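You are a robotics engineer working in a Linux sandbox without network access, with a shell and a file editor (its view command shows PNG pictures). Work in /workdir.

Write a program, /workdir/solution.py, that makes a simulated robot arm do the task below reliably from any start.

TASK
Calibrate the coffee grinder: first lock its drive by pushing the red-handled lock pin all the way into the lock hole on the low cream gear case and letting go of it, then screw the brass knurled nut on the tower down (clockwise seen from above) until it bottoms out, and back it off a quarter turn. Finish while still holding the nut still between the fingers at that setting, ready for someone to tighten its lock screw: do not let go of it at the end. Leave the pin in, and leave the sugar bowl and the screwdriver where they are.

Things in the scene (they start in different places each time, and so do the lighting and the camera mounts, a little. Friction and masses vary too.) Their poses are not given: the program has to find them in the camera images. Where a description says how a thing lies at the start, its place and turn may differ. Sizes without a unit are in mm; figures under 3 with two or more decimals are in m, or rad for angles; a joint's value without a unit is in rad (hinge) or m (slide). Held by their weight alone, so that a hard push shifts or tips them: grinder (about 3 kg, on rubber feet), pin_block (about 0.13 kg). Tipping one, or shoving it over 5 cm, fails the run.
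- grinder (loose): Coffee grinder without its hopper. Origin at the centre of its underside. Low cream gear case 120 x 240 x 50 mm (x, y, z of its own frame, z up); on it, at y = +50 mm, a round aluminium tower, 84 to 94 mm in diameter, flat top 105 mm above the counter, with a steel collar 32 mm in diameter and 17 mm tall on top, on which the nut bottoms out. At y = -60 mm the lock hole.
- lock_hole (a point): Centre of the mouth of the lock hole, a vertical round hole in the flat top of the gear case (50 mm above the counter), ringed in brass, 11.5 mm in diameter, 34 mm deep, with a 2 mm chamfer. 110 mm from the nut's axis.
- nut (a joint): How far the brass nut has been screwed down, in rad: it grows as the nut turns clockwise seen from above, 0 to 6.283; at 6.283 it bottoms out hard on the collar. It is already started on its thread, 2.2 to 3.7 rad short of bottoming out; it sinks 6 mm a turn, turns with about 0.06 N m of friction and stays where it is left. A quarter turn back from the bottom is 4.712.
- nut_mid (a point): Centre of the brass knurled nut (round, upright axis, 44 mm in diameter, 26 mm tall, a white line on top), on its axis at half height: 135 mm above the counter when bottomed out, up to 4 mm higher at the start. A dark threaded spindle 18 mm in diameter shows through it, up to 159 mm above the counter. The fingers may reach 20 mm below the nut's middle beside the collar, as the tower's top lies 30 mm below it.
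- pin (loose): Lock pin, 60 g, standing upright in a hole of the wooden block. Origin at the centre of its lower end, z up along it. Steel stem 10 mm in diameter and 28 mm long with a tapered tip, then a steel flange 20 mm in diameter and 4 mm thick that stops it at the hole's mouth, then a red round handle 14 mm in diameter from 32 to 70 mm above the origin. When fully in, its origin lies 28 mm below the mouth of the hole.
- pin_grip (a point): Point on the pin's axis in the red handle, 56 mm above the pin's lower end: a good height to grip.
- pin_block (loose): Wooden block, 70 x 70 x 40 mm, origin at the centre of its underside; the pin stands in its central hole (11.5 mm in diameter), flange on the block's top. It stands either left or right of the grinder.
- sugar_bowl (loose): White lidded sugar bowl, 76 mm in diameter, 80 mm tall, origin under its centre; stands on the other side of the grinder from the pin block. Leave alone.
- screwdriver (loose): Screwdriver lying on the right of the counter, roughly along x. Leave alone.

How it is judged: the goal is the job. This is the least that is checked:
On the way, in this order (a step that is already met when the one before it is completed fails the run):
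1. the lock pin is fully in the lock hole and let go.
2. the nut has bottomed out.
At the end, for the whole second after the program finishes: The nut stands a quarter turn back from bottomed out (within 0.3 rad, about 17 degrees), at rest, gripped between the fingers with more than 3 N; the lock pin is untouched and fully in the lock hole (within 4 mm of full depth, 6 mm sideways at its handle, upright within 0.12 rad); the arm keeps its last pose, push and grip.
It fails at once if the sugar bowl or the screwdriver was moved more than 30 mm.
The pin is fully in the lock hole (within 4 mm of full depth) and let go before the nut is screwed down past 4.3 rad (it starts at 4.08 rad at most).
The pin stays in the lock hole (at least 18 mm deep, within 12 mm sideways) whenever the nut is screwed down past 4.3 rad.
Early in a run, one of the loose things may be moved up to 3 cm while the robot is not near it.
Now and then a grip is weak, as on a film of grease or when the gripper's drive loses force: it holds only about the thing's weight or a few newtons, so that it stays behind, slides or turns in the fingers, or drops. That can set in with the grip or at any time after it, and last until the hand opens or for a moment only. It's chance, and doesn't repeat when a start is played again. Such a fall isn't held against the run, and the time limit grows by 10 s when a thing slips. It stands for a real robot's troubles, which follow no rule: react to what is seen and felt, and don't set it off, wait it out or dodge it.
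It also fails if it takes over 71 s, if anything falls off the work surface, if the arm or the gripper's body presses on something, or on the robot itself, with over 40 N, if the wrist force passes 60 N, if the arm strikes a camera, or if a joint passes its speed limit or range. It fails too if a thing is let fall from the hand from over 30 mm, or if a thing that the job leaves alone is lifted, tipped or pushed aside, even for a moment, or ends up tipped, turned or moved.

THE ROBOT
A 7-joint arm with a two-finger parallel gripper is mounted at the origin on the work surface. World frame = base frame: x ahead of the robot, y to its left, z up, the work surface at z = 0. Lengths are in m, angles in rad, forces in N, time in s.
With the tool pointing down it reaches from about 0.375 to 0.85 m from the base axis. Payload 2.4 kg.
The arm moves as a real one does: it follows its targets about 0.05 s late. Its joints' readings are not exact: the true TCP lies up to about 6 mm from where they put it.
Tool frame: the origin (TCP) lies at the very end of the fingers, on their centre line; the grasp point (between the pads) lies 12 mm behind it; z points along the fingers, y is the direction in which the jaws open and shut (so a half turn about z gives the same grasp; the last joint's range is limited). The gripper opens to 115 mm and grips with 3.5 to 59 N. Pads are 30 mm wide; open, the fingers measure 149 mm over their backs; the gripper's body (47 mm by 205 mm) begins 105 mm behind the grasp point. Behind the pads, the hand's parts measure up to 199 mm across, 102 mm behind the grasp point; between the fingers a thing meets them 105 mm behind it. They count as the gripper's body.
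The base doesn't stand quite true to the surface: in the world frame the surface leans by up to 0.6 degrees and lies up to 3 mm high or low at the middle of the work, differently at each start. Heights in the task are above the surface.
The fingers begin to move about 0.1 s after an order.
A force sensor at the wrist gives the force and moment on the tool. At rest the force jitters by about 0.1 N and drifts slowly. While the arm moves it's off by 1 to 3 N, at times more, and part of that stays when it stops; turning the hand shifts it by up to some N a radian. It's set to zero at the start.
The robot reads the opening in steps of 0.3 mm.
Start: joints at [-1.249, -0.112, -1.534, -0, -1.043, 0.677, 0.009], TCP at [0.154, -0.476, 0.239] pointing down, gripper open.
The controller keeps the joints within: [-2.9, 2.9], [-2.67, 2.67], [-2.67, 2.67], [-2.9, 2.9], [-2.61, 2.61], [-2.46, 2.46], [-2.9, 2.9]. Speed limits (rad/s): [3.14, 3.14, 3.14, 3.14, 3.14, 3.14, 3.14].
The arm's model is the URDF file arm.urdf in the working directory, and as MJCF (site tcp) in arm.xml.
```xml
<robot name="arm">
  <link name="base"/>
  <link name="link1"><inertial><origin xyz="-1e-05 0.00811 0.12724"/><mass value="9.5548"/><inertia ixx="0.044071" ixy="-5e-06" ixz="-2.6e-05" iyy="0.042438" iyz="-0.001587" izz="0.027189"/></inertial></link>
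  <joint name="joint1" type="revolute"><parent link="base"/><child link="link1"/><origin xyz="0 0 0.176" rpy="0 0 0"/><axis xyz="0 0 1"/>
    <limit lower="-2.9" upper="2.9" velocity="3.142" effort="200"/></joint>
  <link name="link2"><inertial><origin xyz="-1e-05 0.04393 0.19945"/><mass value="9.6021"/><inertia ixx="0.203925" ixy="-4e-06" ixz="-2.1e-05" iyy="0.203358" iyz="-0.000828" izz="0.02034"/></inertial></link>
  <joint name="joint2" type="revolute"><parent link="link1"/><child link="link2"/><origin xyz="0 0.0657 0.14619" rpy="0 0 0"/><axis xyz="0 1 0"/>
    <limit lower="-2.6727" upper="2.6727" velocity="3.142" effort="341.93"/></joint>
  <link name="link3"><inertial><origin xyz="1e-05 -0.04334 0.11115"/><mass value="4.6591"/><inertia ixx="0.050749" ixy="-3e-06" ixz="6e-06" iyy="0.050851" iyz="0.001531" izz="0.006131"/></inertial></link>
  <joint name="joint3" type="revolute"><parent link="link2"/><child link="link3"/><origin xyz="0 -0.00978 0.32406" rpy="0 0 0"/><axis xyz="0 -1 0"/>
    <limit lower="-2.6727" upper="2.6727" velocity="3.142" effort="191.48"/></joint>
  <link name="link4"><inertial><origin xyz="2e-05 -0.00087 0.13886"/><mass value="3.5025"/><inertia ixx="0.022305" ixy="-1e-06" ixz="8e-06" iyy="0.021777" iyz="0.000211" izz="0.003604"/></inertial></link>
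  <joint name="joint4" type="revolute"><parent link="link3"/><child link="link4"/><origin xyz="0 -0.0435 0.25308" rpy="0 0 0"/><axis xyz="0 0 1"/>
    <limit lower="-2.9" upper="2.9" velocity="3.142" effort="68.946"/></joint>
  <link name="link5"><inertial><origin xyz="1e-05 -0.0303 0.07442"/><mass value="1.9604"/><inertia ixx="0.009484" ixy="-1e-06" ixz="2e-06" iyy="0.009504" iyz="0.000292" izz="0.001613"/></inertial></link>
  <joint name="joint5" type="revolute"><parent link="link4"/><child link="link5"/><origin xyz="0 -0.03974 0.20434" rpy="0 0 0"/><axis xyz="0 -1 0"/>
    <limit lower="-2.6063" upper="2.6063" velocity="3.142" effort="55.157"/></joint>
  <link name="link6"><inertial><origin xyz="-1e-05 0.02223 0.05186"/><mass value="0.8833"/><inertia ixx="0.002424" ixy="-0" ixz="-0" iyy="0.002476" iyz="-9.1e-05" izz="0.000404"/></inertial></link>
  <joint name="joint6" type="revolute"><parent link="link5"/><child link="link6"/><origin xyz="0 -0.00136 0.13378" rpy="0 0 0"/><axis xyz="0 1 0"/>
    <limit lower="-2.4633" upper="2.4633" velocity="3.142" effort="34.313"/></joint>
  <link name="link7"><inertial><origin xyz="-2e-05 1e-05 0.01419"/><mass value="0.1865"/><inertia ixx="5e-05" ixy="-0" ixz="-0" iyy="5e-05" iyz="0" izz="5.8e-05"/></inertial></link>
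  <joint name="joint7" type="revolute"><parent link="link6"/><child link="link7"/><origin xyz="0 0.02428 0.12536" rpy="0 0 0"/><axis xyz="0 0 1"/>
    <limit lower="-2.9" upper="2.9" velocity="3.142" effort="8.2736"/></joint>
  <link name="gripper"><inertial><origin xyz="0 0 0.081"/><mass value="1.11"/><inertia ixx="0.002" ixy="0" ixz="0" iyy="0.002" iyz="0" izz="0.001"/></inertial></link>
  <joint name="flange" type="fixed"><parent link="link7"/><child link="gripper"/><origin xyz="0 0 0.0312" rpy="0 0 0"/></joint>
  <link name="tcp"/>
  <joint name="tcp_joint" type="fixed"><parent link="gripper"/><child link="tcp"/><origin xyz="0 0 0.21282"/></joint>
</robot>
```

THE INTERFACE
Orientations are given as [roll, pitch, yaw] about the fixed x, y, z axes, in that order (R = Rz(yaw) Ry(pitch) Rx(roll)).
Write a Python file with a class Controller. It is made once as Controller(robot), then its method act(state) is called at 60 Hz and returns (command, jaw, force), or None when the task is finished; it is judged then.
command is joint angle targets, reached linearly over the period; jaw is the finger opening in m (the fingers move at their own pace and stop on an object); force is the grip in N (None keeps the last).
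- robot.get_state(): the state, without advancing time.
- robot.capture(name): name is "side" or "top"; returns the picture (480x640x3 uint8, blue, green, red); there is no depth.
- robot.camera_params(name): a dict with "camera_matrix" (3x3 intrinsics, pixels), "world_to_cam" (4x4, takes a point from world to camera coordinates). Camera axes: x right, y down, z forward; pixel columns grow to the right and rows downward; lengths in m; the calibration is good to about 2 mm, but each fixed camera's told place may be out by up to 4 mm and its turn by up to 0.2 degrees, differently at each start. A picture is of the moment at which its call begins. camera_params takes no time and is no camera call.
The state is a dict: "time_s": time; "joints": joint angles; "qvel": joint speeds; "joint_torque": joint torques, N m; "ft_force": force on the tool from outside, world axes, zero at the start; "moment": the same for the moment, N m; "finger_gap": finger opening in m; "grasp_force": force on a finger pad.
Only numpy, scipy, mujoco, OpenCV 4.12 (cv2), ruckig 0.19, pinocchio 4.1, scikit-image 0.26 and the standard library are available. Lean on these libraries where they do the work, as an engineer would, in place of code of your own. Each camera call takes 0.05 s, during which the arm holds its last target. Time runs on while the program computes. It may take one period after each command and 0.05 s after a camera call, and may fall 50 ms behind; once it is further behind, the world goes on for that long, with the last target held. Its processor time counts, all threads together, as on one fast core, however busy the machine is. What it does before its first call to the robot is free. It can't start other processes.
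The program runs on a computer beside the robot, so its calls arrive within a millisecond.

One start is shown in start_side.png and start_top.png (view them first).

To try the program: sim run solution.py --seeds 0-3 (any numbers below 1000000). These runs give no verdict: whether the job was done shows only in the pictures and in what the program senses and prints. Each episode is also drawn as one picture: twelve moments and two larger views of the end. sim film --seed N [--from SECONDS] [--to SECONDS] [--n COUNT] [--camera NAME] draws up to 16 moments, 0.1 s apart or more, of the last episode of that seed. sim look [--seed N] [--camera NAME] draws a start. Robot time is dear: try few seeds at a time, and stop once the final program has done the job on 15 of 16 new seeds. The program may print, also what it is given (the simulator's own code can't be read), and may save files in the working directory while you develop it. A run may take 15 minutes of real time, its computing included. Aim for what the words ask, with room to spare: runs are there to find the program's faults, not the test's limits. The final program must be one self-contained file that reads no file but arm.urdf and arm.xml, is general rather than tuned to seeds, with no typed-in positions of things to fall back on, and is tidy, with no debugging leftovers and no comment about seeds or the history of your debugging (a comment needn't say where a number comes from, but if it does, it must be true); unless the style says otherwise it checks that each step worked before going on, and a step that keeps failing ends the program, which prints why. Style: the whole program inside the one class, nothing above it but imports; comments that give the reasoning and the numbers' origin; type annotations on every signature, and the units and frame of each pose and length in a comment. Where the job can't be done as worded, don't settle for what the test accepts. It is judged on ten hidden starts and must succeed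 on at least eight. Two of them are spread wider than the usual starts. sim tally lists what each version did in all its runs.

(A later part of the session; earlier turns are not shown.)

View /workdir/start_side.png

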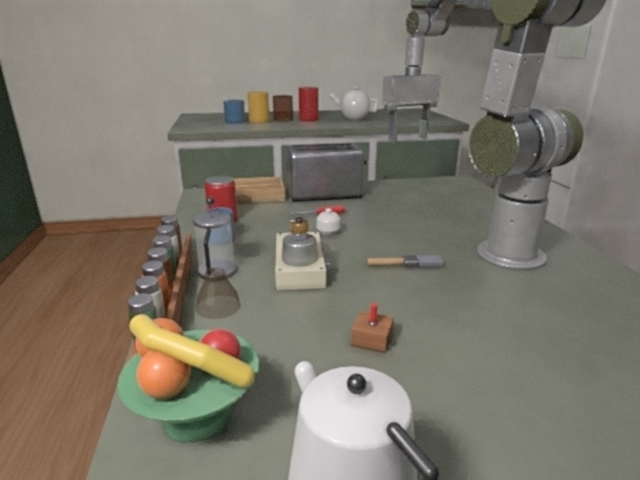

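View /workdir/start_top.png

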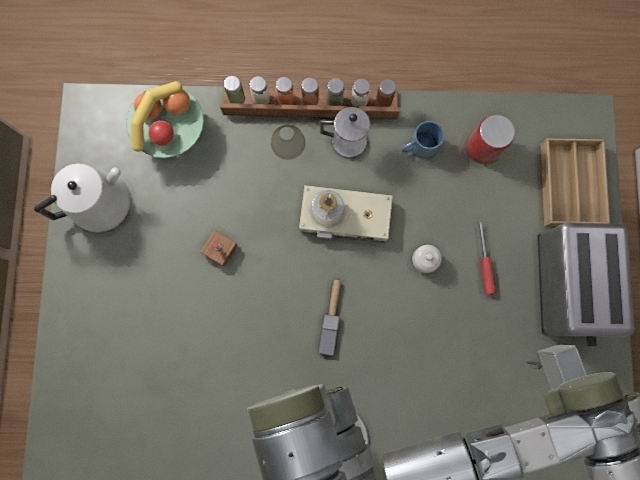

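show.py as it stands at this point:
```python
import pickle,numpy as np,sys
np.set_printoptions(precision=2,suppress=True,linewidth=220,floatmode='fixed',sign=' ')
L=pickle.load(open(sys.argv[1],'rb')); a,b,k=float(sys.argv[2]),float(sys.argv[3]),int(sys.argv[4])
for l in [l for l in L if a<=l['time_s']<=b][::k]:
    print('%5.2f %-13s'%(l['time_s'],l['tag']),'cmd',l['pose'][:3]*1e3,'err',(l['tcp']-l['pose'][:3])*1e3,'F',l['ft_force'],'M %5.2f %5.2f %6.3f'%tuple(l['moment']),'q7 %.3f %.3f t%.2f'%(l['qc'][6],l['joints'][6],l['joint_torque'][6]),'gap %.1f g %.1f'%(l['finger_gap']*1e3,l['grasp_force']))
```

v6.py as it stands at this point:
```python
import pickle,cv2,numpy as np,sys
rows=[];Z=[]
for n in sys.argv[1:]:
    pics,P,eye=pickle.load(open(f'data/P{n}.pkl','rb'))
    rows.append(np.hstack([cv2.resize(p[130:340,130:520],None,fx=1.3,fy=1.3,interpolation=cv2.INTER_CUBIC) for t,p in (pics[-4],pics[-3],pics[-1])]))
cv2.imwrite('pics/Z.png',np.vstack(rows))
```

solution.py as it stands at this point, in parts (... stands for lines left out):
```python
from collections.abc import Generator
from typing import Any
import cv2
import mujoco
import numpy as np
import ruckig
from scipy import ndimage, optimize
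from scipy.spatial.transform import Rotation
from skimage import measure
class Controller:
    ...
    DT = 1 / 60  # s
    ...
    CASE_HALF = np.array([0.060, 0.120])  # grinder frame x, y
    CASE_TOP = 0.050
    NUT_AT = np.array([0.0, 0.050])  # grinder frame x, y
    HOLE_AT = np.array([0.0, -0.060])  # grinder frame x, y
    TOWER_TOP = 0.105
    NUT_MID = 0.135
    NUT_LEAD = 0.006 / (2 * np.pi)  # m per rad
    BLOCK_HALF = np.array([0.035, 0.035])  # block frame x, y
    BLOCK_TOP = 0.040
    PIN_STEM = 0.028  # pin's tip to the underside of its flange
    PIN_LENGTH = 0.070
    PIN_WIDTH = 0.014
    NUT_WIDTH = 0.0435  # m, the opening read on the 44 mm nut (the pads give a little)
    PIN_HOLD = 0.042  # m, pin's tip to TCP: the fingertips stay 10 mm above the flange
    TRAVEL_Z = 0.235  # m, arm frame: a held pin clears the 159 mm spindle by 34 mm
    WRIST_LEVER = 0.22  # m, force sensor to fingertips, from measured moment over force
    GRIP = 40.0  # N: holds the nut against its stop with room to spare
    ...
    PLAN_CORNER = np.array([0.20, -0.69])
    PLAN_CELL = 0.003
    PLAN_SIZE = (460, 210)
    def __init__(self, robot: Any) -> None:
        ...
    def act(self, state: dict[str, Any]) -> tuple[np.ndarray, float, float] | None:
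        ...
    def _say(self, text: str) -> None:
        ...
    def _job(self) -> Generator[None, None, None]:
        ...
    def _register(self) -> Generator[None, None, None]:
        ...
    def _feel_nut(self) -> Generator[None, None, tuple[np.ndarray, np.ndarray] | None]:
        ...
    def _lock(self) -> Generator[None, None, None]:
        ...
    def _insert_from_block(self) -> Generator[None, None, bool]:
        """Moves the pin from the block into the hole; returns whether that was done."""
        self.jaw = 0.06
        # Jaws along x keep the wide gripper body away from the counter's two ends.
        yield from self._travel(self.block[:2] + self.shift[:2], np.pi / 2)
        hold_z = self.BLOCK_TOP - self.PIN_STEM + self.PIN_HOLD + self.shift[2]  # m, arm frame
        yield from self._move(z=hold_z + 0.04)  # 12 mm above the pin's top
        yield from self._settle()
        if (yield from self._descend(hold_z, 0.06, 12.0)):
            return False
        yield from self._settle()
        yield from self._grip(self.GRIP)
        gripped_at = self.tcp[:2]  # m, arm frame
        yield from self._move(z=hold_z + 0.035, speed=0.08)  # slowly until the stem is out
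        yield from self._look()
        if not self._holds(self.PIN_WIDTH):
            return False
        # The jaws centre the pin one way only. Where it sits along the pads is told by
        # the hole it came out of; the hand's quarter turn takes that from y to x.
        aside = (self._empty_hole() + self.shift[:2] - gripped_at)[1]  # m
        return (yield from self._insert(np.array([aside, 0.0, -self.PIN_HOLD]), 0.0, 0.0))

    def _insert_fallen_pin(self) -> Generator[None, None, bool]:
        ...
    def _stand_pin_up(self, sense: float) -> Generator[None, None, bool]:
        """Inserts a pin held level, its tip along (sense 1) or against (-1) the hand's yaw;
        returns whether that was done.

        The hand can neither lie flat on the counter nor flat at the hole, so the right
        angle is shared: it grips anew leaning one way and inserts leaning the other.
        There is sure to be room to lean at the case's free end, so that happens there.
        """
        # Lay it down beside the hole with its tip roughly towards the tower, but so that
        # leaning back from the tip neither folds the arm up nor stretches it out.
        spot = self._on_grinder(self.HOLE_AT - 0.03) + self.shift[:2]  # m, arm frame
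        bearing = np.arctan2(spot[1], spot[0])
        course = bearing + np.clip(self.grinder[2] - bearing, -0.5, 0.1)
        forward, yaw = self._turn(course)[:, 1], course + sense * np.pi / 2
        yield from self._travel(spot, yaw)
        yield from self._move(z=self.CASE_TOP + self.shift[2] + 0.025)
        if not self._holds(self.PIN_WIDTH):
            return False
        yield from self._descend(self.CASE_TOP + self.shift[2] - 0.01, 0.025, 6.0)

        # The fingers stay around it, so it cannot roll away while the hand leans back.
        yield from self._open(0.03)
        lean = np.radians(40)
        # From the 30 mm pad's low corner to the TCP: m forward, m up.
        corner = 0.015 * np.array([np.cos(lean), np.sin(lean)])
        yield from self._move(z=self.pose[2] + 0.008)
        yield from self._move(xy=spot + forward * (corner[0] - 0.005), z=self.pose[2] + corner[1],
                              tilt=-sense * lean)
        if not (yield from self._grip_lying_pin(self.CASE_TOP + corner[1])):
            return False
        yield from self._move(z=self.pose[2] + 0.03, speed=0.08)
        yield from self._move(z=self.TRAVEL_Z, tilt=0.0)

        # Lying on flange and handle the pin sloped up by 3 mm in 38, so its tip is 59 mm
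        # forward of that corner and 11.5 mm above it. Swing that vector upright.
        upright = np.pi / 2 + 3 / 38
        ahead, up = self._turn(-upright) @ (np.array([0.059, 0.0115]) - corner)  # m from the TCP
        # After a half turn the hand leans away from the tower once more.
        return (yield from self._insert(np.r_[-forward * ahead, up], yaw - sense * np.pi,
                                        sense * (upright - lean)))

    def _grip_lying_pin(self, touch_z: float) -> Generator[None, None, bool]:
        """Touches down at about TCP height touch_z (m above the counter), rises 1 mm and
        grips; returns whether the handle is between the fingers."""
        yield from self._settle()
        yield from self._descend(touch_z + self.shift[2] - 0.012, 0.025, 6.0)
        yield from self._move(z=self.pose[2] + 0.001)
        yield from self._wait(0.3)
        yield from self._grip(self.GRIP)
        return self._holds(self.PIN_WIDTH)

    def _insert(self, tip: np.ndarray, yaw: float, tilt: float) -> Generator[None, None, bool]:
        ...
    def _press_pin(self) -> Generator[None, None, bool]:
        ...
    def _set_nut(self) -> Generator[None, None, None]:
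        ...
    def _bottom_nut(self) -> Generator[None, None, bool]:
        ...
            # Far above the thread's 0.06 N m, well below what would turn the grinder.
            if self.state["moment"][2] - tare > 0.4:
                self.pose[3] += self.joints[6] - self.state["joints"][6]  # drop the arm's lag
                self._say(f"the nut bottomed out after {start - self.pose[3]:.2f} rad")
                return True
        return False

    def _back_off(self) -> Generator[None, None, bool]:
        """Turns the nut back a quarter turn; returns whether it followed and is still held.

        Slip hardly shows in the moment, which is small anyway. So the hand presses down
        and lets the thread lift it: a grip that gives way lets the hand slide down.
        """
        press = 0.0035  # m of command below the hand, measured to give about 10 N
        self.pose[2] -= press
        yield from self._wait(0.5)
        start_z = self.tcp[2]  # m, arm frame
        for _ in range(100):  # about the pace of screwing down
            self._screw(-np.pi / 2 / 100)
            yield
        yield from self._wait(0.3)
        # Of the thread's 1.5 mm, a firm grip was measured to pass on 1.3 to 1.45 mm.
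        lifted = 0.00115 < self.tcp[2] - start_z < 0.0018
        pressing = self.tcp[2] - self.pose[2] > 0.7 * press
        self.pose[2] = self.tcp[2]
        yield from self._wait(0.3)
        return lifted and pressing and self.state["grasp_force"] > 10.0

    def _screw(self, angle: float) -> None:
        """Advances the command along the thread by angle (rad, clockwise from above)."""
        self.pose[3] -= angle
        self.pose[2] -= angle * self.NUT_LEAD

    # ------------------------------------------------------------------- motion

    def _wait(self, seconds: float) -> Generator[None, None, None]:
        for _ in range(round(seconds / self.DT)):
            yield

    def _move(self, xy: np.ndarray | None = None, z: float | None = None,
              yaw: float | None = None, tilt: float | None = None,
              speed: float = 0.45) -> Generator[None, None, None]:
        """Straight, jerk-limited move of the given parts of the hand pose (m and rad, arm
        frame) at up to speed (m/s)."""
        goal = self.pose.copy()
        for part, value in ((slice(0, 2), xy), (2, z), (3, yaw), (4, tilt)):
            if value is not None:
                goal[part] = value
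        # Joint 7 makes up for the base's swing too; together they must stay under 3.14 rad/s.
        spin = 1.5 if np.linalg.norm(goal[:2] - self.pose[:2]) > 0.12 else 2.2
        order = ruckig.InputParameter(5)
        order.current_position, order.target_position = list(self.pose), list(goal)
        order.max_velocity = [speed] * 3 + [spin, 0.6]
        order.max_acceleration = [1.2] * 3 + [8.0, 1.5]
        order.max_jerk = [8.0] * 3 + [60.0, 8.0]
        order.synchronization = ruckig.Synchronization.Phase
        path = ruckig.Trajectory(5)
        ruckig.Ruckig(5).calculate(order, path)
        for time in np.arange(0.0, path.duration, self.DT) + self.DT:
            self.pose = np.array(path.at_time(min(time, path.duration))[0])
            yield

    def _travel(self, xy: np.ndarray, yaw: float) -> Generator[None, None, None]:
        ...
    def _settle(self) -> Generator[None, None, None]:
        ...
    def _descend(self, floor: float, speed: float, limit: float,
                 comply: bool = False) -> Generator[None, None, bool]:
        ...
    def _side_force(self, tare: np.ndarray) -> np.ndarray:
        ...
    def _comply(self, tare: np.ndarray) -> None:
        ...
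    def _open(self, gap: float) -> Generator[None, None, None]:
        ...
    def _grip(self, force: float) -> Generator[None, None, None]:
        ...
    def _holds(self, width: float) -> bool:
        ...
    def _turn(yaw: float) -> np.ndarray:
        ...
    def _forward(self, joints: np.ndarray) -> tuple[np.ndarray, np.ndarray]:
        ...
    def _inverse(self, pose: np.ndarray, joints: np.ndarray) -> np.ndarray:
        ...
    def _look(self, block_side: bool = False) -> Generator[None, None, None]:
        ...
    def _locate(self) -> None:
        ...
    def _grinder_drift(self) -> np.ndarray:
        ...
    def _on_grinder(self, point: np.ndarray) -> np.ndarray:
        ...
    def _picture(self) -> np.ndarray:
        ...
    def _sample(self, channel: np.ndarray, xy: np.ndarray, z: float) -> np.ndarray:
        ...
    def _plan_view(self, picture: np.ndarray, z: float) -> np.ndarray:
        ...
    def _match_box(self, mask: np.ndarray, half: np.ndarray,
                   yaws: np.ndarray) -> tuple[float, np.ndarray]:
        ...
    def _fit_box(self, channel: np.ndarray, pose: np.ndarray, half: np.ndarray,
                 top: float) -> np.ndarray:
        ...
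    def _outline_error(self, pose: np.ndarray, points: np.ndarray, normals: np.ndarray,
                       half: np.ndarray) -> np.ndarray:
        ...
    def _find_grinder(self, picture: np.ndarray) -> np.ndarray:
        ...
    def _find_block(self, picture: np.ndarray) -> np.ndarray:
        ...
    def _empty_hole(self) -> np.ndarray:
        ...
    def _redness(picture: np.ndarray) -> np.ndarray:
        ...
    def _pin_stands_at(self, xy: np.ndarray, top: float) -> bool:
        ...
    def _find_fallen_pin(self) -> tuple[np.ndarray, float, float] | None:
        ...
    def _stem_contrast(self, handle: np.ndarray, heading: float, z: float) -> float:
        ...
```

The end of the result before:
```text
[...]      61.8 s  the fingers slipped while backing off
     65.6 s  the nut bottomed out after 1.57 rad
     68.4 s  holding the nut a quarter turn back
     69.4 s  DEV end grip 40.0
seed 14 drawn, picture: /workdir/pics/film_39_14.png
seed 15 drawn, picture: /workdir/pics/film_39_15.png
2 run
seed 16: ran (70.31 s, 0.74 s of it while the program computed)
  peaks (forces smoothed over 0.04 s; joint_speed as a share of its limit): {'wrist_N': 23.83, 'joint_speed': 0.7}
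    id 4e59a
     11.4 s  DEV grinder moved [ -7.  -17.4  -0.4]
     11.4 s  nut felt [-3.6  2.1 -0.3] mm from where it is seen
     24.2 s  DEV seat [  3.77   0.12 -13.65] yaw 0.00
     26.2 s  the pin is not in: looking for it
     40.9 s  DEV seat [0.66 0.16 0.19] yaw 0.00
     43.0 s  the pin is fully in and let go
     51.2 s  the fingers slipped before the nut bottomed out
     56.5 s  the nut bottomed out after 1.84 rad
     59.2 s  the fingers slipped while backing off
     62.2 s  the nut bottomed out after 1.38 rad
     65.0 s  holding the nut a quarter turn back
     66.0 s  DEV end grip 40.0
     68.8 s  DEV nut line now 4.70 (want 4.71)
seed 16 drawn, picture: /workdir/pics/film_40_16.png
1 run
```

```bash
cd /workdir; python show.py data/L3d4f0.pkl 54.3 62 9 | cut -c1-190; cat > r.py <<'E'
import pickle,sys,numpy as np
for n in sys.argv[1:]:
    L=pickle.load(open(f'data/L{n}.pkl','rb'))
    idx=[i for i in range(1,len(L)) if L[i]['tag']=='back_o/wait' and L[i-1]['tag']=='set_nu/bottom']
    for i in idx:
        z=lambda k:L[i+k]['tcp'][2]*1e3; e=lambda k:z(k)-L[i+k]['pose'][2]*1e3
        if i+150<len(L): print(n,'sink %.2f rise %.2f lag %.2f %.2f %.2f'%(z(30)-z(0),z(147)-z(30),e(-1),e(29),e(146)),'F %.1f %.1f %.1f'%tuple(np.mean([l['ft_force'][2] for l in L[i+k-5:i+k]]) for k in(0,30,146)))
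E
python r.py 3d4f0 0a7ca 4e59a e57e9 9b522 f3ce1 392bf 55f07 beb6f e7765
```

```text
54.31 set_nu/move   cmd [ 498.73  178.65  176.60] err [ 0.79  1.68  0.27] F [-0.34  2.13 -1.24] M  0.13  0.06  0.015 q7 -2.192 -2.187 t-0.27 gap 59.7 g 0.0
54.46 descen/descen cmd [ 498.73  178.65  173.94] err [-0.22  1.14  2.16] F [-0.59  1.01 -0.79] M  0.06  0.05  0.004 q7 -2.192 -2.191 t-0.32 gap 60.0 g 0.0
54.61 descen/descen cmd [ 498.73  178.65  161.94] err [-0.56  0.97  5.68] F [-0.56  1.23 -0.14] M  0.07  0.00  0.004 q7 -2.192 -2.192 t-0.26 gap 60.0 g 0.0
54.76 descen/descen cmd [ 498.73  178.65  149.94] err [-0.42  0.95  6.22] F [-0.23  0.77 -0.89] M  0.07 -0.00  0.004 q7 -2.192 -2.192 t-0.32 gap 60.0 g 0.0
54.91 descen/descen cmd [ 498.73  178.65  137.94] err [-0.01  0.80  6.15] F [-0.04  0.57 -0.87] M  0.04  0.02  0.004 q7 -2.192 -2.192 t-0.30 gap 60.0 g 0.0
55.06 descen/descen cmd [ 498.73  178.65  125.94] err [-0.16  0.24  5.02] F [ 0.41  0.50 -0.36] M  0.03  0.03  0.004 q7 -2.192 -2.192 t-0.28 gap 60.0 g 0.0
55.21 set_nu/settle cmd [ 498.73  178.65  119.60] err [-0.22 -0.01 -0.82] F [ 0.29  0.77 -1.72] M  0.05 -0.03  0.001 q7 -2.192 -2.192 t-0.30 gap 60.0 g 0.0
55.36 grip/wait     cmd [ 498.73  178.65  119.60] err [ 1.57  0.49 -0.98] F [ 0.41  0.72 -0.14] M  0.05 -0.05 -0.003 q7 -2.192 -2.192 t-0.31 gap 60.0 g 0.0
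55.51 grip/grip     cmd [ 498.73  178.65  119.60] err [-0.35 -0.17 -2.14] F [ 0.09  0.72 -0.89] M  0.04  0.04  0.009 q7 -2.192 -2.192 t-0.30 gap 46.6 g 0.0
55.66 grip/grip     cmd [ 498.73  178.65  119.60] err [-0.17  0.06 -2.00] F [ 1.52  1.74 -6.64] M  0.21 -0.23  0.016 q7 -2.192 -2.192 t-0.31 gap 43.3 g 40.0
55.81 bottom/slip   cmd [ 498.73  178.65  119.49] err [-0.18  0.08 -1.91] F [  1.64   2.19 -10.28] M  0.28 -0.39  0.089 q7 -2.072 -2.127 t0.52 gap 43.3 g 40.0
55.96 bottom/slip   cmd [ 498.73  178.65  119.36] err [-0.17  0.10 -1.91] F [ 2.10  1.83 -9.64] M  0.29 -0.40  0.088 q7 -1.937 -1.992 t0.51 gap 43.3 g 40.0
56.11 bottom/slip   cmd [ 498.73  178.65  119.23] err [-0.15  0.11 -1.90] F [  3.09   2.18 -10.15] M  0.31 -0.40  0.085 q7 -1.802 -1.857 t0.51 gap 43.3 g 40.0
56.26 bottom/slip   cmd [ 498.73  178.65  119.10] err [-0.14  0.12 -1.91] F [  1.89   2.02 -10.11] M  0.33 -0.39  0.089 q7 -1.667 -1.722 t0.53 gap 43.3 g 40.0
56.41 bottom/slip   cmd [ 498.73  178.65  118.97] err [-0.10  0.13 -1.90] F [  3.21   1.83 -10.60] M  0.34 -0.41  0.087 q7 -1.532 -1.587 t0.51 gap 43.3 g 40.0
56.56 bottom/slip   cmd [ 498.73  178.65  118.85] err [-0.07  0.15 -1.90] F [  2.59   1.25 -10.50] M  0.34 -0.43  0.086 q7 -1.397 -1.452 t0.49 gap 43.3 g 40.0
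56.71 bottom/slip   cmd [ 498.73  178.65  118.72] err [-0.07  0.16 -1.92] F [  1.95   1.66 -10.45] M  0.35 -0.44  0.098 q7 -1.262 -1.317 t0.51 gap 43.3 g 40.0
56.86 bottom/slip   cmd [ 498.73  178.65  118.59] err [-0.03  0.17 -1.89] F [  2.05   2.54 -10.66] M  0.34 -0.46  0.096 q7 -1.127 -1.182 t0.49 gap 43.3 g 40.0
57.01 bottom/slip   cmd [ 498.73  178.65  118.46] err [ 0.01  0.18 -1.89] F [  3.27   1.81 -10.45] M  0.35 -0.49  0.096 q7 -0.992 -1.047 t0.51 gap 43.3 g 40.0
57.16 bottom/slip   cmd [ 498.73  178.65  118.33] err [ 0.03  0.16 -1.90] F [  2.75   1.30 -10.68] M  0.33 -0.52  0.100 q7 -0.857 -0.912 t0.55 gap 43.3 g 40.0
57.31 bottom/slip   cmd [ 498.73  178.65  118.20] err [ 0.05  0.14 -1.89] F [  2.54   2.12 -11.89] M  0.31 -0.55  0.097 q7 -0.722 -0.777 t0.50 gap 43.3 g 40.0
57.46 bottom/slip   cmd [ 498.73  178.65  118.07] err [ 0.08  0.13 -1.89] F [  2.74   2.45 -10.63] M  0.29 -0.58  0.092 q7 -0.587 -0.642 t0.52 gap 43.3 g 40.0
57.61 bottom/slip   cmd [ 498.73  178.65  117.94] err [ 0.11  0.12 -1.88] F [  3.35   1.19 -11.68] M  0.27 -0.59  0.095 q7 -0.452 -0.507 t0.49 gap 43.3 g 40.0
57.76 bottom/slip   cmd [ 498.73  178.65  117.81] err [ 0.13  0.12 -1.88] F [  1.51   0.67 -11.51] M  0.23 -0.62  0.091 q7 -0.317 -0.372 t0.50 gap 43.3 g 40.0
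57.91 bottom/slip   cmd [ 498.73  178.65  117.68] err [ 0.13  0.07 -1.89] F [  2.78   1.53 -11.48] M  0.20 -0.65  0.092 q7 -0.182 -0.237 t0.51 gap 43.3 g 40.0
58.06 bottom/slip   cmd [ 498.73  178.65  117.56] err [ 0.17  0.06 -1.86] F [  3.06   1.10 -12.07] M  0.16 -0.67  0.089 q7 -0.047 -0.102 t0.50 gap 43.3 g 40.0
58.21 bottom/slip   cmd [ 498.73  178.65  117.43] err [ 0.17  0.03 -1.87] F [  3.85   1.46 -12.31] M  0.12 -0.67  0.103 q7 0.088 0.033 t0.53 gap 43.3 g 40.0
58.36 bottom/slip   cmd [ 498.73  178.65  117.30] err [ 0.15 -0.01 -1.88] F [  3.29   2.33 -11.82] M  0.09 -0.68  0.093 q7 0.223 0.168 t0.51 gap 43.3 g 40.0
58.51 bottom/slip   cmd [ 498.73  178.65  117.17] err [ 0.17 -0.02 -1.87] F [  3.48   1.54 -13.02] M  0.05 -0.68  0.103 q7 0.358 0.303 t0.54 gap 43.3 g 40.0
58.66 bottom/slip   cmd [ 498.73  178.65  117.04] err [ 0.15 -0.05 -1.87] F [  4.12   1.51 -12.32] M  0.02 -0.68  0.099 q7 0.493 0.438 t0.52 gap 43.3 g 40.0
58.81 bottom/slip   cmd [ 498.73  178.65  116.91] err [ 0.13 -0.09 -1.87] F [  3.69   1.34 -12.79] M  0.01 -0.66  0.295 q7 0.628 0.571 t0.64 gap 43.3 g 40.0
58.96 back_o/slip   cmd [ 498.73  178.65  113.41] err [ 0.25 -0.05  1.44] F [ 0.28 -0.09  2.65] M -0.32  0.15  0.471 q7 0.583 0.580 t0.17 gap 43.3 g 40.0
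59.11 back_o/slip   cmd [ 498.73  178.65  113.41] err [ 0.27 -0.04  1.43] F [-0.57  0.08  3.04] M -0.28  0.33  0.485 q7 0.583 0.580 t0.62 gap 43.3 g 40.0
59.26 back_o/slip   cmd [ 498.73  178.65  113.41] err [ 0.29 -0.03  1.41] F [-1.19 -0.51  5.55] M -0.36  0.45  0.507 q7 0.583 0.581 t0.84 gap 43.3 g 40.0
59.41 back_o/slip   cmd [ 498.73  178.65  113.50] err [ 0.27 -0.03  1.32] F [-1.53 -0.09  5.55] M -0.25  0.51 -0.078 q7 0.488 0.548 t-0.60 gap 43.3 g 40.0
59.56 back_o/slip   cmd [ 498.73  178.65  113.64] err [ 0.30  0.01  1.31] F [-1.93 -0.17  6.43] M -0.27  0.51 -0.083 q7 0.347 0.408 t-0.50 gap 43.3 g 40.0
59.71 back_o/slip   cmd [ 498.73  178.65  113.77] err [ 0.32  0.05  1.30] F [-1.78 -0.81  8.35] M -0.24  0.52 -0.084 q7 0.206 0.267 t-0.49 gap 43.3 g 40.0
59.86 back_o/slip   cmd [ 498.73  178.65  113.91] err [ 0.30  0.07  1.29] F [-1.91  0.52  9.62] M -0.20  0.56 -0.080 q7 0.064 0.126 t-0.51 gap 43.3 g 40.0
60.01 back_o/slip   cmd [ 498.73  178.65  114.04] err [ 0.30  0.11  1.26] F [-2.85  0.65 10.20] M -0.17  0.60 -0.090 q7 -0.077 -0.016 t-0.51 gap 43.3 g 40.0
60.16 back_o/slip   cmd [ 498.73  178.65  114.18] err [ 0.30  0.13  1.25] F [-2.97 -0.35 10.22] M -0.12  0.65 -0.087 q7 -0.218 -0.157 t-0.53 gap 43.3 g 40.0
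60.31 back_o/slip   cmd [ 498.73  178.65  114.31] err [ 0.30  0.17  1.24] F [-3.13  1.27 12.35] M -0.08  0.71 -0.093 q7 -0.360 -0.298 t-0.50 gap 43.3 g 40.0
60.46 back_o/slip   cmd [ 498.73  178.65  114.45] err [ 0.29  0.19  1.25] F [-3.46  0.61 13.12] M -0.05  0.77 -0.096 q7 -0.501 -0.440 t-0.55 gap 43.3 g 40.0
60.61 back_o/slip   cmd [ 498.73  178.65  114.58] err [ 0.30  0.22  1.23] F [-3.81  1.08 15.54] M -0.02  0.83 -0.098 q7 -0.642 -0.581 t-0.55 gap 43.3 g 40.0
60.82 back_o/slip   cmd [ 498.73  178.65  114.72] err [ 0.23  0.23  1.19] F [-3.82 -0.07 15.70] M  0.01  0.91 -0.114 q7 -0.784 -0.728 t-0.66 gap 43.3 g 40.0
60.97 back_o/slip   cmd [ 498.73  178.65  114.85] err [ 0.21  0.24  1.18] F [-4.04  0.28 17.01] M  0.01  0.97 -0.088 q7 -0.925 -0.864 t-0.52 gap 43.3 g 40.0
61.12 back_o/slip   cmd [ 498.73  178.65  114.91] err [ 0.18  0.25  1.21] F [-4.37  0.20 17.46] M  0.01  1.02 -0.079 q7 -0.988 -0.978 t-0.37 gap 43.3 g 40.0
61.27 back_o/slip   cmd [ 498.73  178.65  114.91] err [ 0.18  0.25  1.22] F [-3.90  0.71 18.01] M  0.02  1.03 -0.092 q7 -0.988 -0.982 t-0.41 gap 43.3 g 40.0
61.42 back_o/slip   cmd [ 498.73  178.65  116.14] err [ 0.18  0.24  0.01] F [-3.11  0.52 16.85] M  0.06  0.86 -0.084 q7 -0.988 -0.982 t-0.40 gap 43.3 g 40.0
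61.57 back_o/slip   cmd [ 498.73  178.65  116.14] err [ 0.15  0.25  0.01] F [-3.04  0.79 16.72] M  0.06  0.86 -0.079 q7 -0.988 -0.982 t-0.39 gap 43.3 g 40.0
61.72 set_nu/open   cmd [ 498.73  178.65  116.14] err [ 0.17  0.24  0.02] F [-3.09  0.83 16.59] M  0.06  0.86 -0.091 q7 -0.988 -0.982 t-0.35 gap 43.3 g 40.0
61.87 set_nu/open   cmd [ 498.73  178.65  116.14] err [-2.46 -1.12 -3.36] F [-0.53 -0.86 -2.49] M -0.06  0.14  0.001 q7 -0.988 -0.984 t-0.30 gap 52.9 g 0.0
e57e9 sink -0.18 rise 1.32 lag -0.35 2.94 2.79 F -3.9 11.5 22.9
9b522 sink -0.19 rise 1.35 lag -0.38 2.91 2.76 F -4.2 10.7 21.1
f3ce1 sink -0.19 rise 1.34 lag -0.39 2.91 2.74 F -5.1 9.8 20.7
392bf sink -0.18 rise 1.41 lag -0.13 3.19 3.11 F -1.9 11.3 15.8
55f07 sink -0.18 rise 1.37 lag -0.28 3.03 2.92 F -4.6 10.5 18.3
beb6f sink -0.20 rise 1.39 lag -0.17 3.14 3.02 F -2.3 12.8 21.7
e7765 sink -0.20 rise 1.41 lag -0.17 3.15 3.05 F -2.1 11.8 16.8
```

```bash
cd /workdir; cat > e7.py <<'E'
exec(open('ed.py').read())
body('_back_off','''
    def _back_off(self) -> Generator[None, None, bool]:
        """Turns the nut back a quarter turn; returns whether it followed and is still held.

        Slip hardly shows in the moment, which is small anyway. So the hand presses down
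        and lets the thread lift it: a grip that gives way lets the hand slide down.
        """
        press = 0.0025  # m of command below the hand: about 10 N on this arm
        unloaded = self.state["ft_force"][2]
        self.pose[2] = self.tcp[2] - press
        yield from self._wait(0.5)
        start_z = self.tcp[2]  # m, arm frame
        for _ in range(100):  # about the pace of screwing down
            self._screw(-np.pi / 2 / 100)
            yield
        yield from self._wait(0.3)
        # Of the thread's 1.5 mm, a firm grip was measured to pass on 1.3 to 1.45 mm.
        lifted = 0.00115 < self.tcp[2] - start_z < 0.0018
        pressing = self.tcp[2] - self.pose[2] > 0.6 * press
        # The joints' servos keep up a push until they are commanded the other way.
        for _ in range(30):
            if self.state["ft_force"][2] - unloaded < 3.0:
                break
            self.pose[2] = self.tcp[2] + press
            yield
        self.pose[2] = self.tcp[2]
        yield from self._wait(0.3)
        return lifted and pressing and self.state["grasp_force"] > 10.0
''')
rep('''            yield from self._grip(self.GRIP)
            if not self._holds(self.NUT_WIDTH):''','''            yield from self._grip(self.GRIP)
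            self.pose[:3] = self.tcp  # the nut now holds the hand: do not pull against it
            if not self._holds(self.NUT_WIDTH):''')
rep('''        # Lying on flange and handle the pin sloped up by 3 mm in 38, so its tip is 59 mm
        # forward of that corner and 11.5 mm above it. Swing that vector upright.
''','''        # Lying on flange and handle the pin sloped up by 3 mm in 38. Its tip is 64 mm forward
        # of that corner and 15.5 mm above it (measured by inserting it); swing that upright.
''')
rep("[0.059, 0.0115]","[0.064, 0.0155]")
rep("[spin, 0.6]","[spin, 0.8]")
done()
E
python e7.py; cat solution.py devtail.py faulttail.py > dev2.py; touch NOCHECK; echo drop > MODE; sim run dev2.py --seeds 18,19 | grep -v -e scores -e printed; rm NOCHECK; echo back > MODE;  sim run dev2.py --seeds 20 | grep -v -e scores -e printed
```

```text
seed 18: ran (65.53 s, 0.49 s of it while the program computed)
  peaks (forces smoothed over 0.04 s; joint_speed as a share of its limit): {'wrist_N': 17.01, 'joint_speed': 0.7}
    id 673a9
     11.8 s  DEV grinder moved [ 3.3 29.7  0.2]
     11.8 s  nut felt [-6.4 -5.2 -0.4] mm from where it is seen
     18.7 s  the pin is not in: looking for it
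     21.0 s  the pin has fallen to [ 0.47 -0.06] m
     43.0 s  DEV seat [ 0.94  3.63 41.79] yaw 1.33
     44.9 s  DEV seat [-0.31 -3.02 42.53] yaw 1.33
     46.4 s  DEV seat [ 2.99  7.99 41.68] yaw 1.33
     48.3 s  DEV seat [-4.8   3.75 42.49] yaw 1.33
     50.6 s  DEV seat [ 4.69  2.45 15.27] yaw 1.33
     55.7 s  the pin is fully in and let go
     61.3 s  the nut bottomed out after 2.30 rad
     64.1 s  holding the nut a quarter turn back
seed 19: ran (60.43 s, 0.42 s of it while the program computed)
  peaks (forces smoothed over 0.04 s; joint_speed as a share of its limit): {'wrist_N': 18.17, 'joint_speed': 0.7}
    id 8fa56
     12.1 s  DEV grinder moved [18.7 12.2 -0.9]
     12.1 s  nut felt [-6.8 -7.5 -1.5] mm from where it is seen
     20.4 s  the pin is not in: looking for it
     20.8 s  the pin has fallen to [0.48 0.32] m
     43.4 s  DEV seat [ 1.25  2.89 11.05] yaw -1.91
     48.1 s  the pin is fully in and let go
     56.3 s  the nut bottomed out after 3.26 rad
     59.1 s  holding the nut a quarter turn back
seed 18 drawn, picture: /workdir/pics/film_42_18.png
seed 19 drawn, picture: /workdir/pics/film_42_19.png
2 run
seed 20: ran (48.29 s, 0.41 s of it while the program computed)
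  peaks (forces smoothed over 0.04 s; joint_speed as a share of its limit): {'wrist_N': 23.41, 'joint_speed': 0.7}
    id 8923e
     11.5 s  DEV grinder moved [ -1.  -23.6   0.9]
     11.5 s  nut felt [-4.5  4.4 -2.7] mm from where it is seen
     24.2 s  DEV seat [3.26 0.1  1.65] yaw 0.00
     26.4 s  the pin is fully in and let go
     33.5 s  the nut bottomed out after 3.11 rad
     36.3 s  the fingers slipped while backing off
     39.8 s  the nut bottomed out after 1.38 rad
     43.0 s  holding the nut a quarter turn back
     44.0 s  DEV end grip 40.0
     46.8 s  DEV nut line now 4.79 (want 4.71)
seed 20 drawn, picture: /workdir/pics/film_43_20.png
1 run
```

```bash
cd /workdir; md5sum solution.py; sim run solution.py --seeds 100-115 | grep -v -e printed
```

```text
4d87c3911ce0d36211d50a31ad99ad8e  solution.py
seed 100: ran (37.41 s, 0.28 s of it while the program computed)
  peaks (forces smoothed over 0.04 s; joint_speed as a share of its limit): {'wrist_N': 15.24, 'joint_speed': 0.7}
     11.7 s  nut felt [-0.8  4.3 -3.8] mm from where it is seen
     26.7 s  the pin is fully in and let go
     33.3 s  the nut bottomed out after 2.29 rad
     36.1 s  holding the nut a quarter turn back
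seed 101: ran (37.29 s, 0.26 s of it while the program computed)
  peaks (forces smoothed over 0.04 s; joint_speed as a share of its limit): {'wrist_N': 20.72, 'joint_speed': 0.7}
     11.0 s  nut felt [-6.6 -0.1 -5. ] mm from where it is seen
     26.0 s  the pin is fully in and let go
     33.2 s  the nut bottomed out after 3.27 rad
     36.0 s  holding the nut a quarter turn back
seed 102: ran (36.83 s, 0.25 s of it while the program computed)
  peaks (forces smoothed over 0.04 s; joint_speed as a share of its limit): {'wrist_N': 20.55, 'joint_speed': 0.7}
     11.7 s  nut felt [-8.4 -5.7 -3.7] mm from where it is seen
     26.1 s  the pin is fully in and let go
     32.7 s  the nut bottomed out after 2.71 rad
     35.5 s  holding the nut a quarter turn back
seed 103: ran (43.2 s, 0.27 s of it while the program computed)
  peaks (forces smoothed over 0.04 s; joint_speed as a share of its limit): {'wrist_N': 16.83, 'joint_speed': 0.7}
     11.5 s  nut felt [-6.1 -8.9 -5.5] mm from where it is seen
     41.9 s  giving up: the pin does not find the lock hole
seed 104: ran (39.17 s, 0.42 s of it while the program computed)
  peaks (forces smoothed over 0.04 s; joint_speed as a share of its limit): {'wrist_N': 19.3, 'joint_speed': 0.7}
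     10.9 s  nut felt [ 1.  -3.2 -2.6] mm from where it is seen
     27.9 s  the pin is fully in and let go
     35.0 s  the nut bottomed out after 3.15 rad
     37.9 s  holding the nut a quarter turn back
seed 105: ran (42.57 s, 0.17 s of it while the program computed)
  peaks (forces smoothed over 0.04 s; joint_speed as a share of its limit): {'wrist_N': 16.43, 'joint_speed': 0.7}
     13.3 s  nut felt [-11.3 -10.3  -0.2] mm from where it is seen
     30.9 s  the pin is fully in and let go
     38.5 s  the nut bottomed out after 3.15 rad
     41.3 s  holding the nut a quarter turn back
seed 106: ran (37.19 s, 0.24 s of it while the program computed)
  peaks (forces smoothed over 0.04 s; joint_speed as a share of its limit): {'wrist_N': 16.34, 'joint_speed': 0.7}
     11.4 s  nut felt [-5.9  2.3 -2.4] mm from where it is seen
     27.0 s  the pin is fully in and let go
     33.1 s  the nut bottomed out after 2.31 rad
     35.9 s  holding the nut a quarter turn back
seed 107: ran (37.79 s, 0.38 s of it while the program computed)
  peaks (forces smoothed over 0.04 s; joint_speed as a share of its limit): {'wrist_N': 19.69, 'joint_speed': 0.7}
     11.4 s  nut felt [-6.2  6.  -2.7] mm from where it is seen
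     26.7 s  the pin is fully in and let go
     33.6 s  the nut bottomed out after 2.99 rad
     36.5 s  holding the nut a quarter turn back
seed 108: ran (39.19 s, 0.31 s of it while the program computed)
  peaks (forces smoothed over 0.04 s; joint_speed as a share of its limit): {'wrist_N': 20.89, 'joint_speed': 0.7}
     10.8 s  nut felt [-4.3  0.9 -0.5] mm from where it is seen
     27.7 s  the pin is fully in and let go
     35.1 s  the nut bottomed out after 3.36 rad
     37.9 s  holding the nut a quarter turn back
seed 109: ran (37.38 s, 0.29 s of it while the program computed)
  peaks (forces smoothed over 0.04 s; joint_speed as a share of its limit): {'wrist_N': 18.58, 'joint_speed': 0.7}
     11.6 s  nut felt [-2.8  7.9 -0.6] mm from where it is seen
     26.5 s  the pin is fully in and let go
     33.2 s  the nut bottomed out after 2.83 rad
     36.1 s  holding the nut a quarter turn back
seed 110: ran (37.82 s, 0.27 s of it while the program computed)
  peaks (forces smoothed over 0.04 s; joint_speed as a share of its limit): {'wrist_N': 20.32, 'joint_speed': 0.7}
     10.9 s  nut felt [ 3.6 -0.5 -2.7] mm from where it is seen
     26.4 s  the pin is fully in and let go
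     33.7 s  the nut bottomed out after 3.35 rad
     36.5 s  holding the nut a quarter turn back
seed 111: ran (40.62 s, 0.22 s of it while the program computed)
  peaks (forces smoothed over 0.04 s; joint_speed as a share of its limit): {'wrist_N': 17.67, 'joint_speed': 0.7}
     11.1 s  nut felt [-5.1  7.7  0. ] mm from where it is seen
     30.1 s  the pin is fully in and let go
     36.5 s  the nut bottomed out after 2.59 rad
     39.3 s  holding the nut a quarter turn back
seed 112: ran (40.91 s, 0.34 s of it while the program computed)
  peaks (forces smoothed over 0.04 s; joint_speed as a share of its limit): {'wrist_N': 15.43, 'joint_speed': 0.7}
     13.1 s  nut felt [-5.2 -6.8 -5.6] mm from where it is seen
     28.9 s  the pin is fully in and let go
     36.8 s  the nut bottomed out after 3.59 rad
     39.6 s  holding the nut a quarter turn back
seed 113: ran (36.89 s, 0.29 s of it while the program computed)
  peaks (forces smoothed over 0.04 s; joint_speed as a share of its limit): {'wrist_N': 19.03, 'joint_speed': 0.7}
     11.1 s  nut felt [-9.8 -2.7  0.4] mm from where it is seen
     25.8 s  the pin is fully in and let go
     32.8 s  the nut bottomed out after 3.03 rad
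     35.6 s  holding the nut a quarter turn back
seed 114: ran (36.7 s, 0.3 s of it while the program computed)
  peaks (forces smoothed over 0.04 s; joint_speed as a share of its limit): {'wrist_N': 20.79, 'joint_speed': 0.7}
     11.2 s  nut felt [-3.   5.7 -4.9] mm from where it is seen
     25.8 s  the pin is fully in and let go
     32.6 s  the nut bottomed out after 2.82 rad
     35.4 s  holding the nut a quarter turn back
seed 115: ran (38.1 s, 0.32 s of it while the program computed)
  peaks (forces smoothed over 0.04 s; joint_speed as a share of its limit): {'wrist_N': 21.51, 'joint_speed': 0.7}
     10.8 s  nut felt [-6.6 -1.1 -3. ] mm from where it is seen
     26.2 s  the pin is fully in and let go
     34.0 s  the nut bottomed out after 3.70 rad
     36.8 s  holding the nut a quarter turn back
seed 100 drawn, picture: /workdir/pics/film_59_100.png
seed 101 drawn, picture: /workdir/pics/film_59_101.png
seed 102 drawn, picture: /workdir/pics/film_59_102.png
seed 103 drawn, picture: /workdir/pics/film_59_103.png
seed 104 drawn, picture: /workdir/pics/film_59_104.png
seed 105 drawn, picture: /workdir/pics/film_59_105.png
seed 106 drawn, picture: /workdir/pics/film_59_106.png
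seed 107 drawn, picture: /workdir/pics/film_59_107.png
seed 108 drawn, picture: /workdir/pics/film_59_108.png
seed 109 drawn, picture: /workdir/pics/film_59_109.png
seed 110 drawn, picture: /workdir/pics/film_59_110.png
seed 111 drawn, picture: /workdir/pics/film_59_111.png
seed 112 drawn, picture: /workdir/pics/film_59_112.png
seed 113 drawn, picture: /workdir/pics/film_59_113.png
seed 114 drawn, picture: /workdir/pics/film_59_114.png
seed 115 drawn, picture: /workdir/pics/film_59_115.png
16 run
```

View /workdir/pics/film_59_103.png

```bash
cd /workdir; python - <<'E'
import cv2,numpy as np
T=[]
for s in range(100,116):
    im=cv2.imread(f'pics/film_59_{s}.png'); a=im[800:1000,190:410]; b=im[810:1010,790:1010]
    v=np.hstack([a,b]); cv2.putText(v,str(s),(4,16),0,.6,(0,255,255),2); T.append(v)
cv2.imwrite('pics/Z.png',np.vstack([np.hstack(T[i:i+4]) for i in range(0,16,4)]))
E
cp solution.py v1.py; cat solution.py devtail.py faulttail.py > dev2.py; echo none > MODE; sim run dev2.py --seeds 103
```

View /workdir/pics/Z.png

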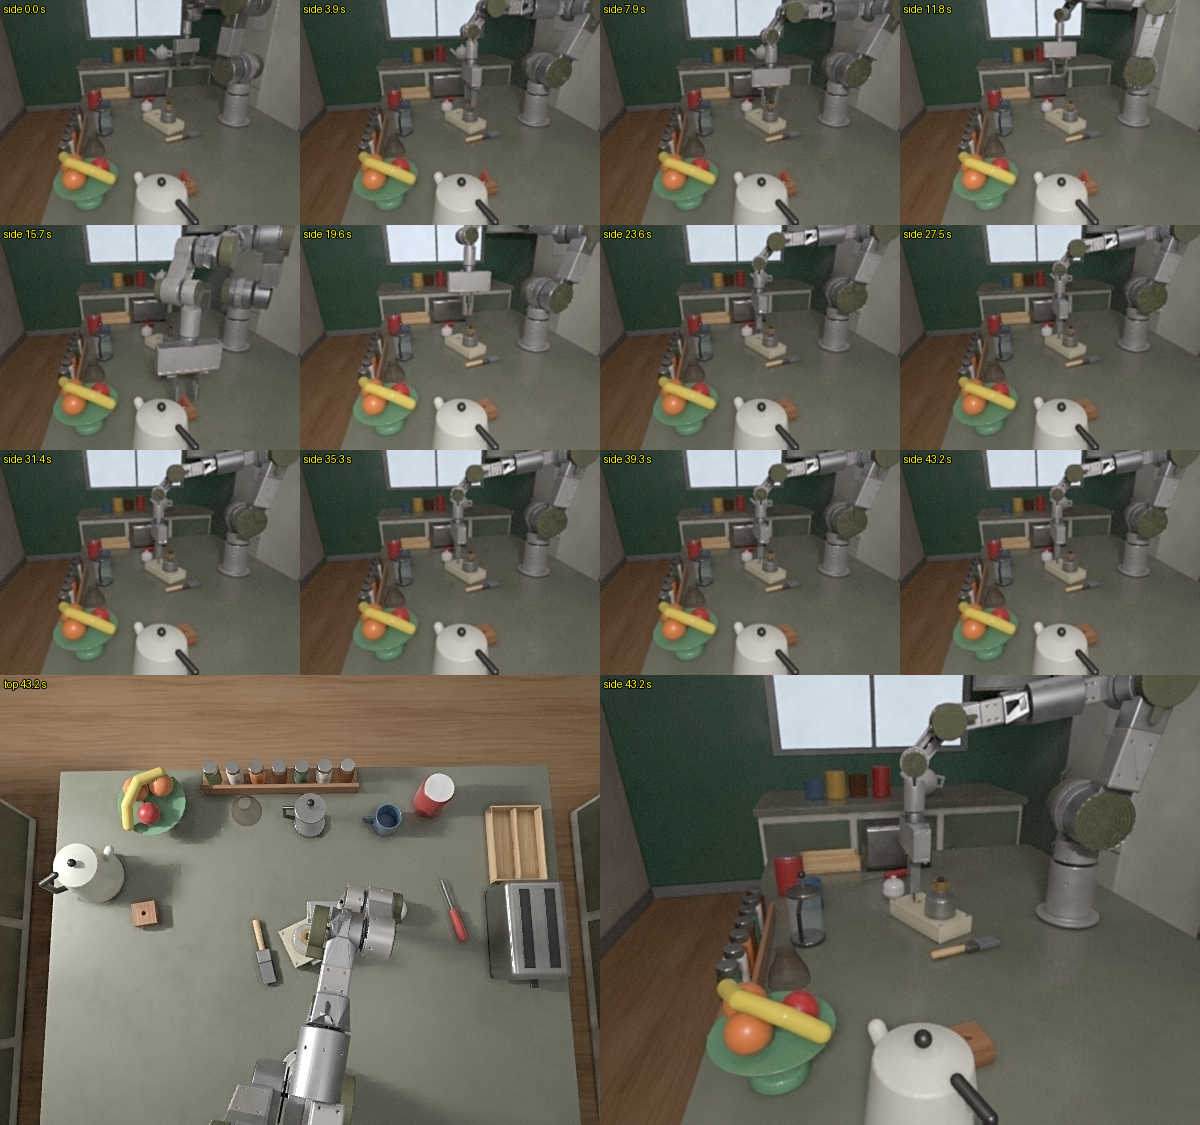

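```text
seed 103: ran (41.99 s, 0.34 s of it while the program computed)
  peaks (forces smoothed over 0.04 s; joint_speed as a share of its limit): {'wrist_N': 22.32, 'joint_speed': 0.7}
  printed:
    id 8dcd3
     11.4 s  DEV grinder moved [-13.2 -11.3  -0.1]
     11.4 s  nut felt [-6.1 -8.9 -5.5] mm from where it is seen
     25.6 s  DEV seat [ 2.87  0.84 -2.03] yaw 0.00
     27.7 s  the pin is fully in and let go
     34.0 s  the nut bottomed out after 2.46 rad
     36.8 s  holding the nut a quarter turn back
     37.8 s  DEV end grip 40.0
     40.5 s  DEV nut line now 4.73 (want 4.71)
    DEV scores {36: [0.63, 0.58, 0.58, 0.55], 9: [0.83, 0.82, 0.8, 0.81], 'line': [3.87, 3.82, 3.82, 4.71]} g [ 0.43 -0.04  0.43] b [0.5  0.51 0.16]
seed 103 drawn, picture: /workdir/pics/film_60_103.png
1 run
```

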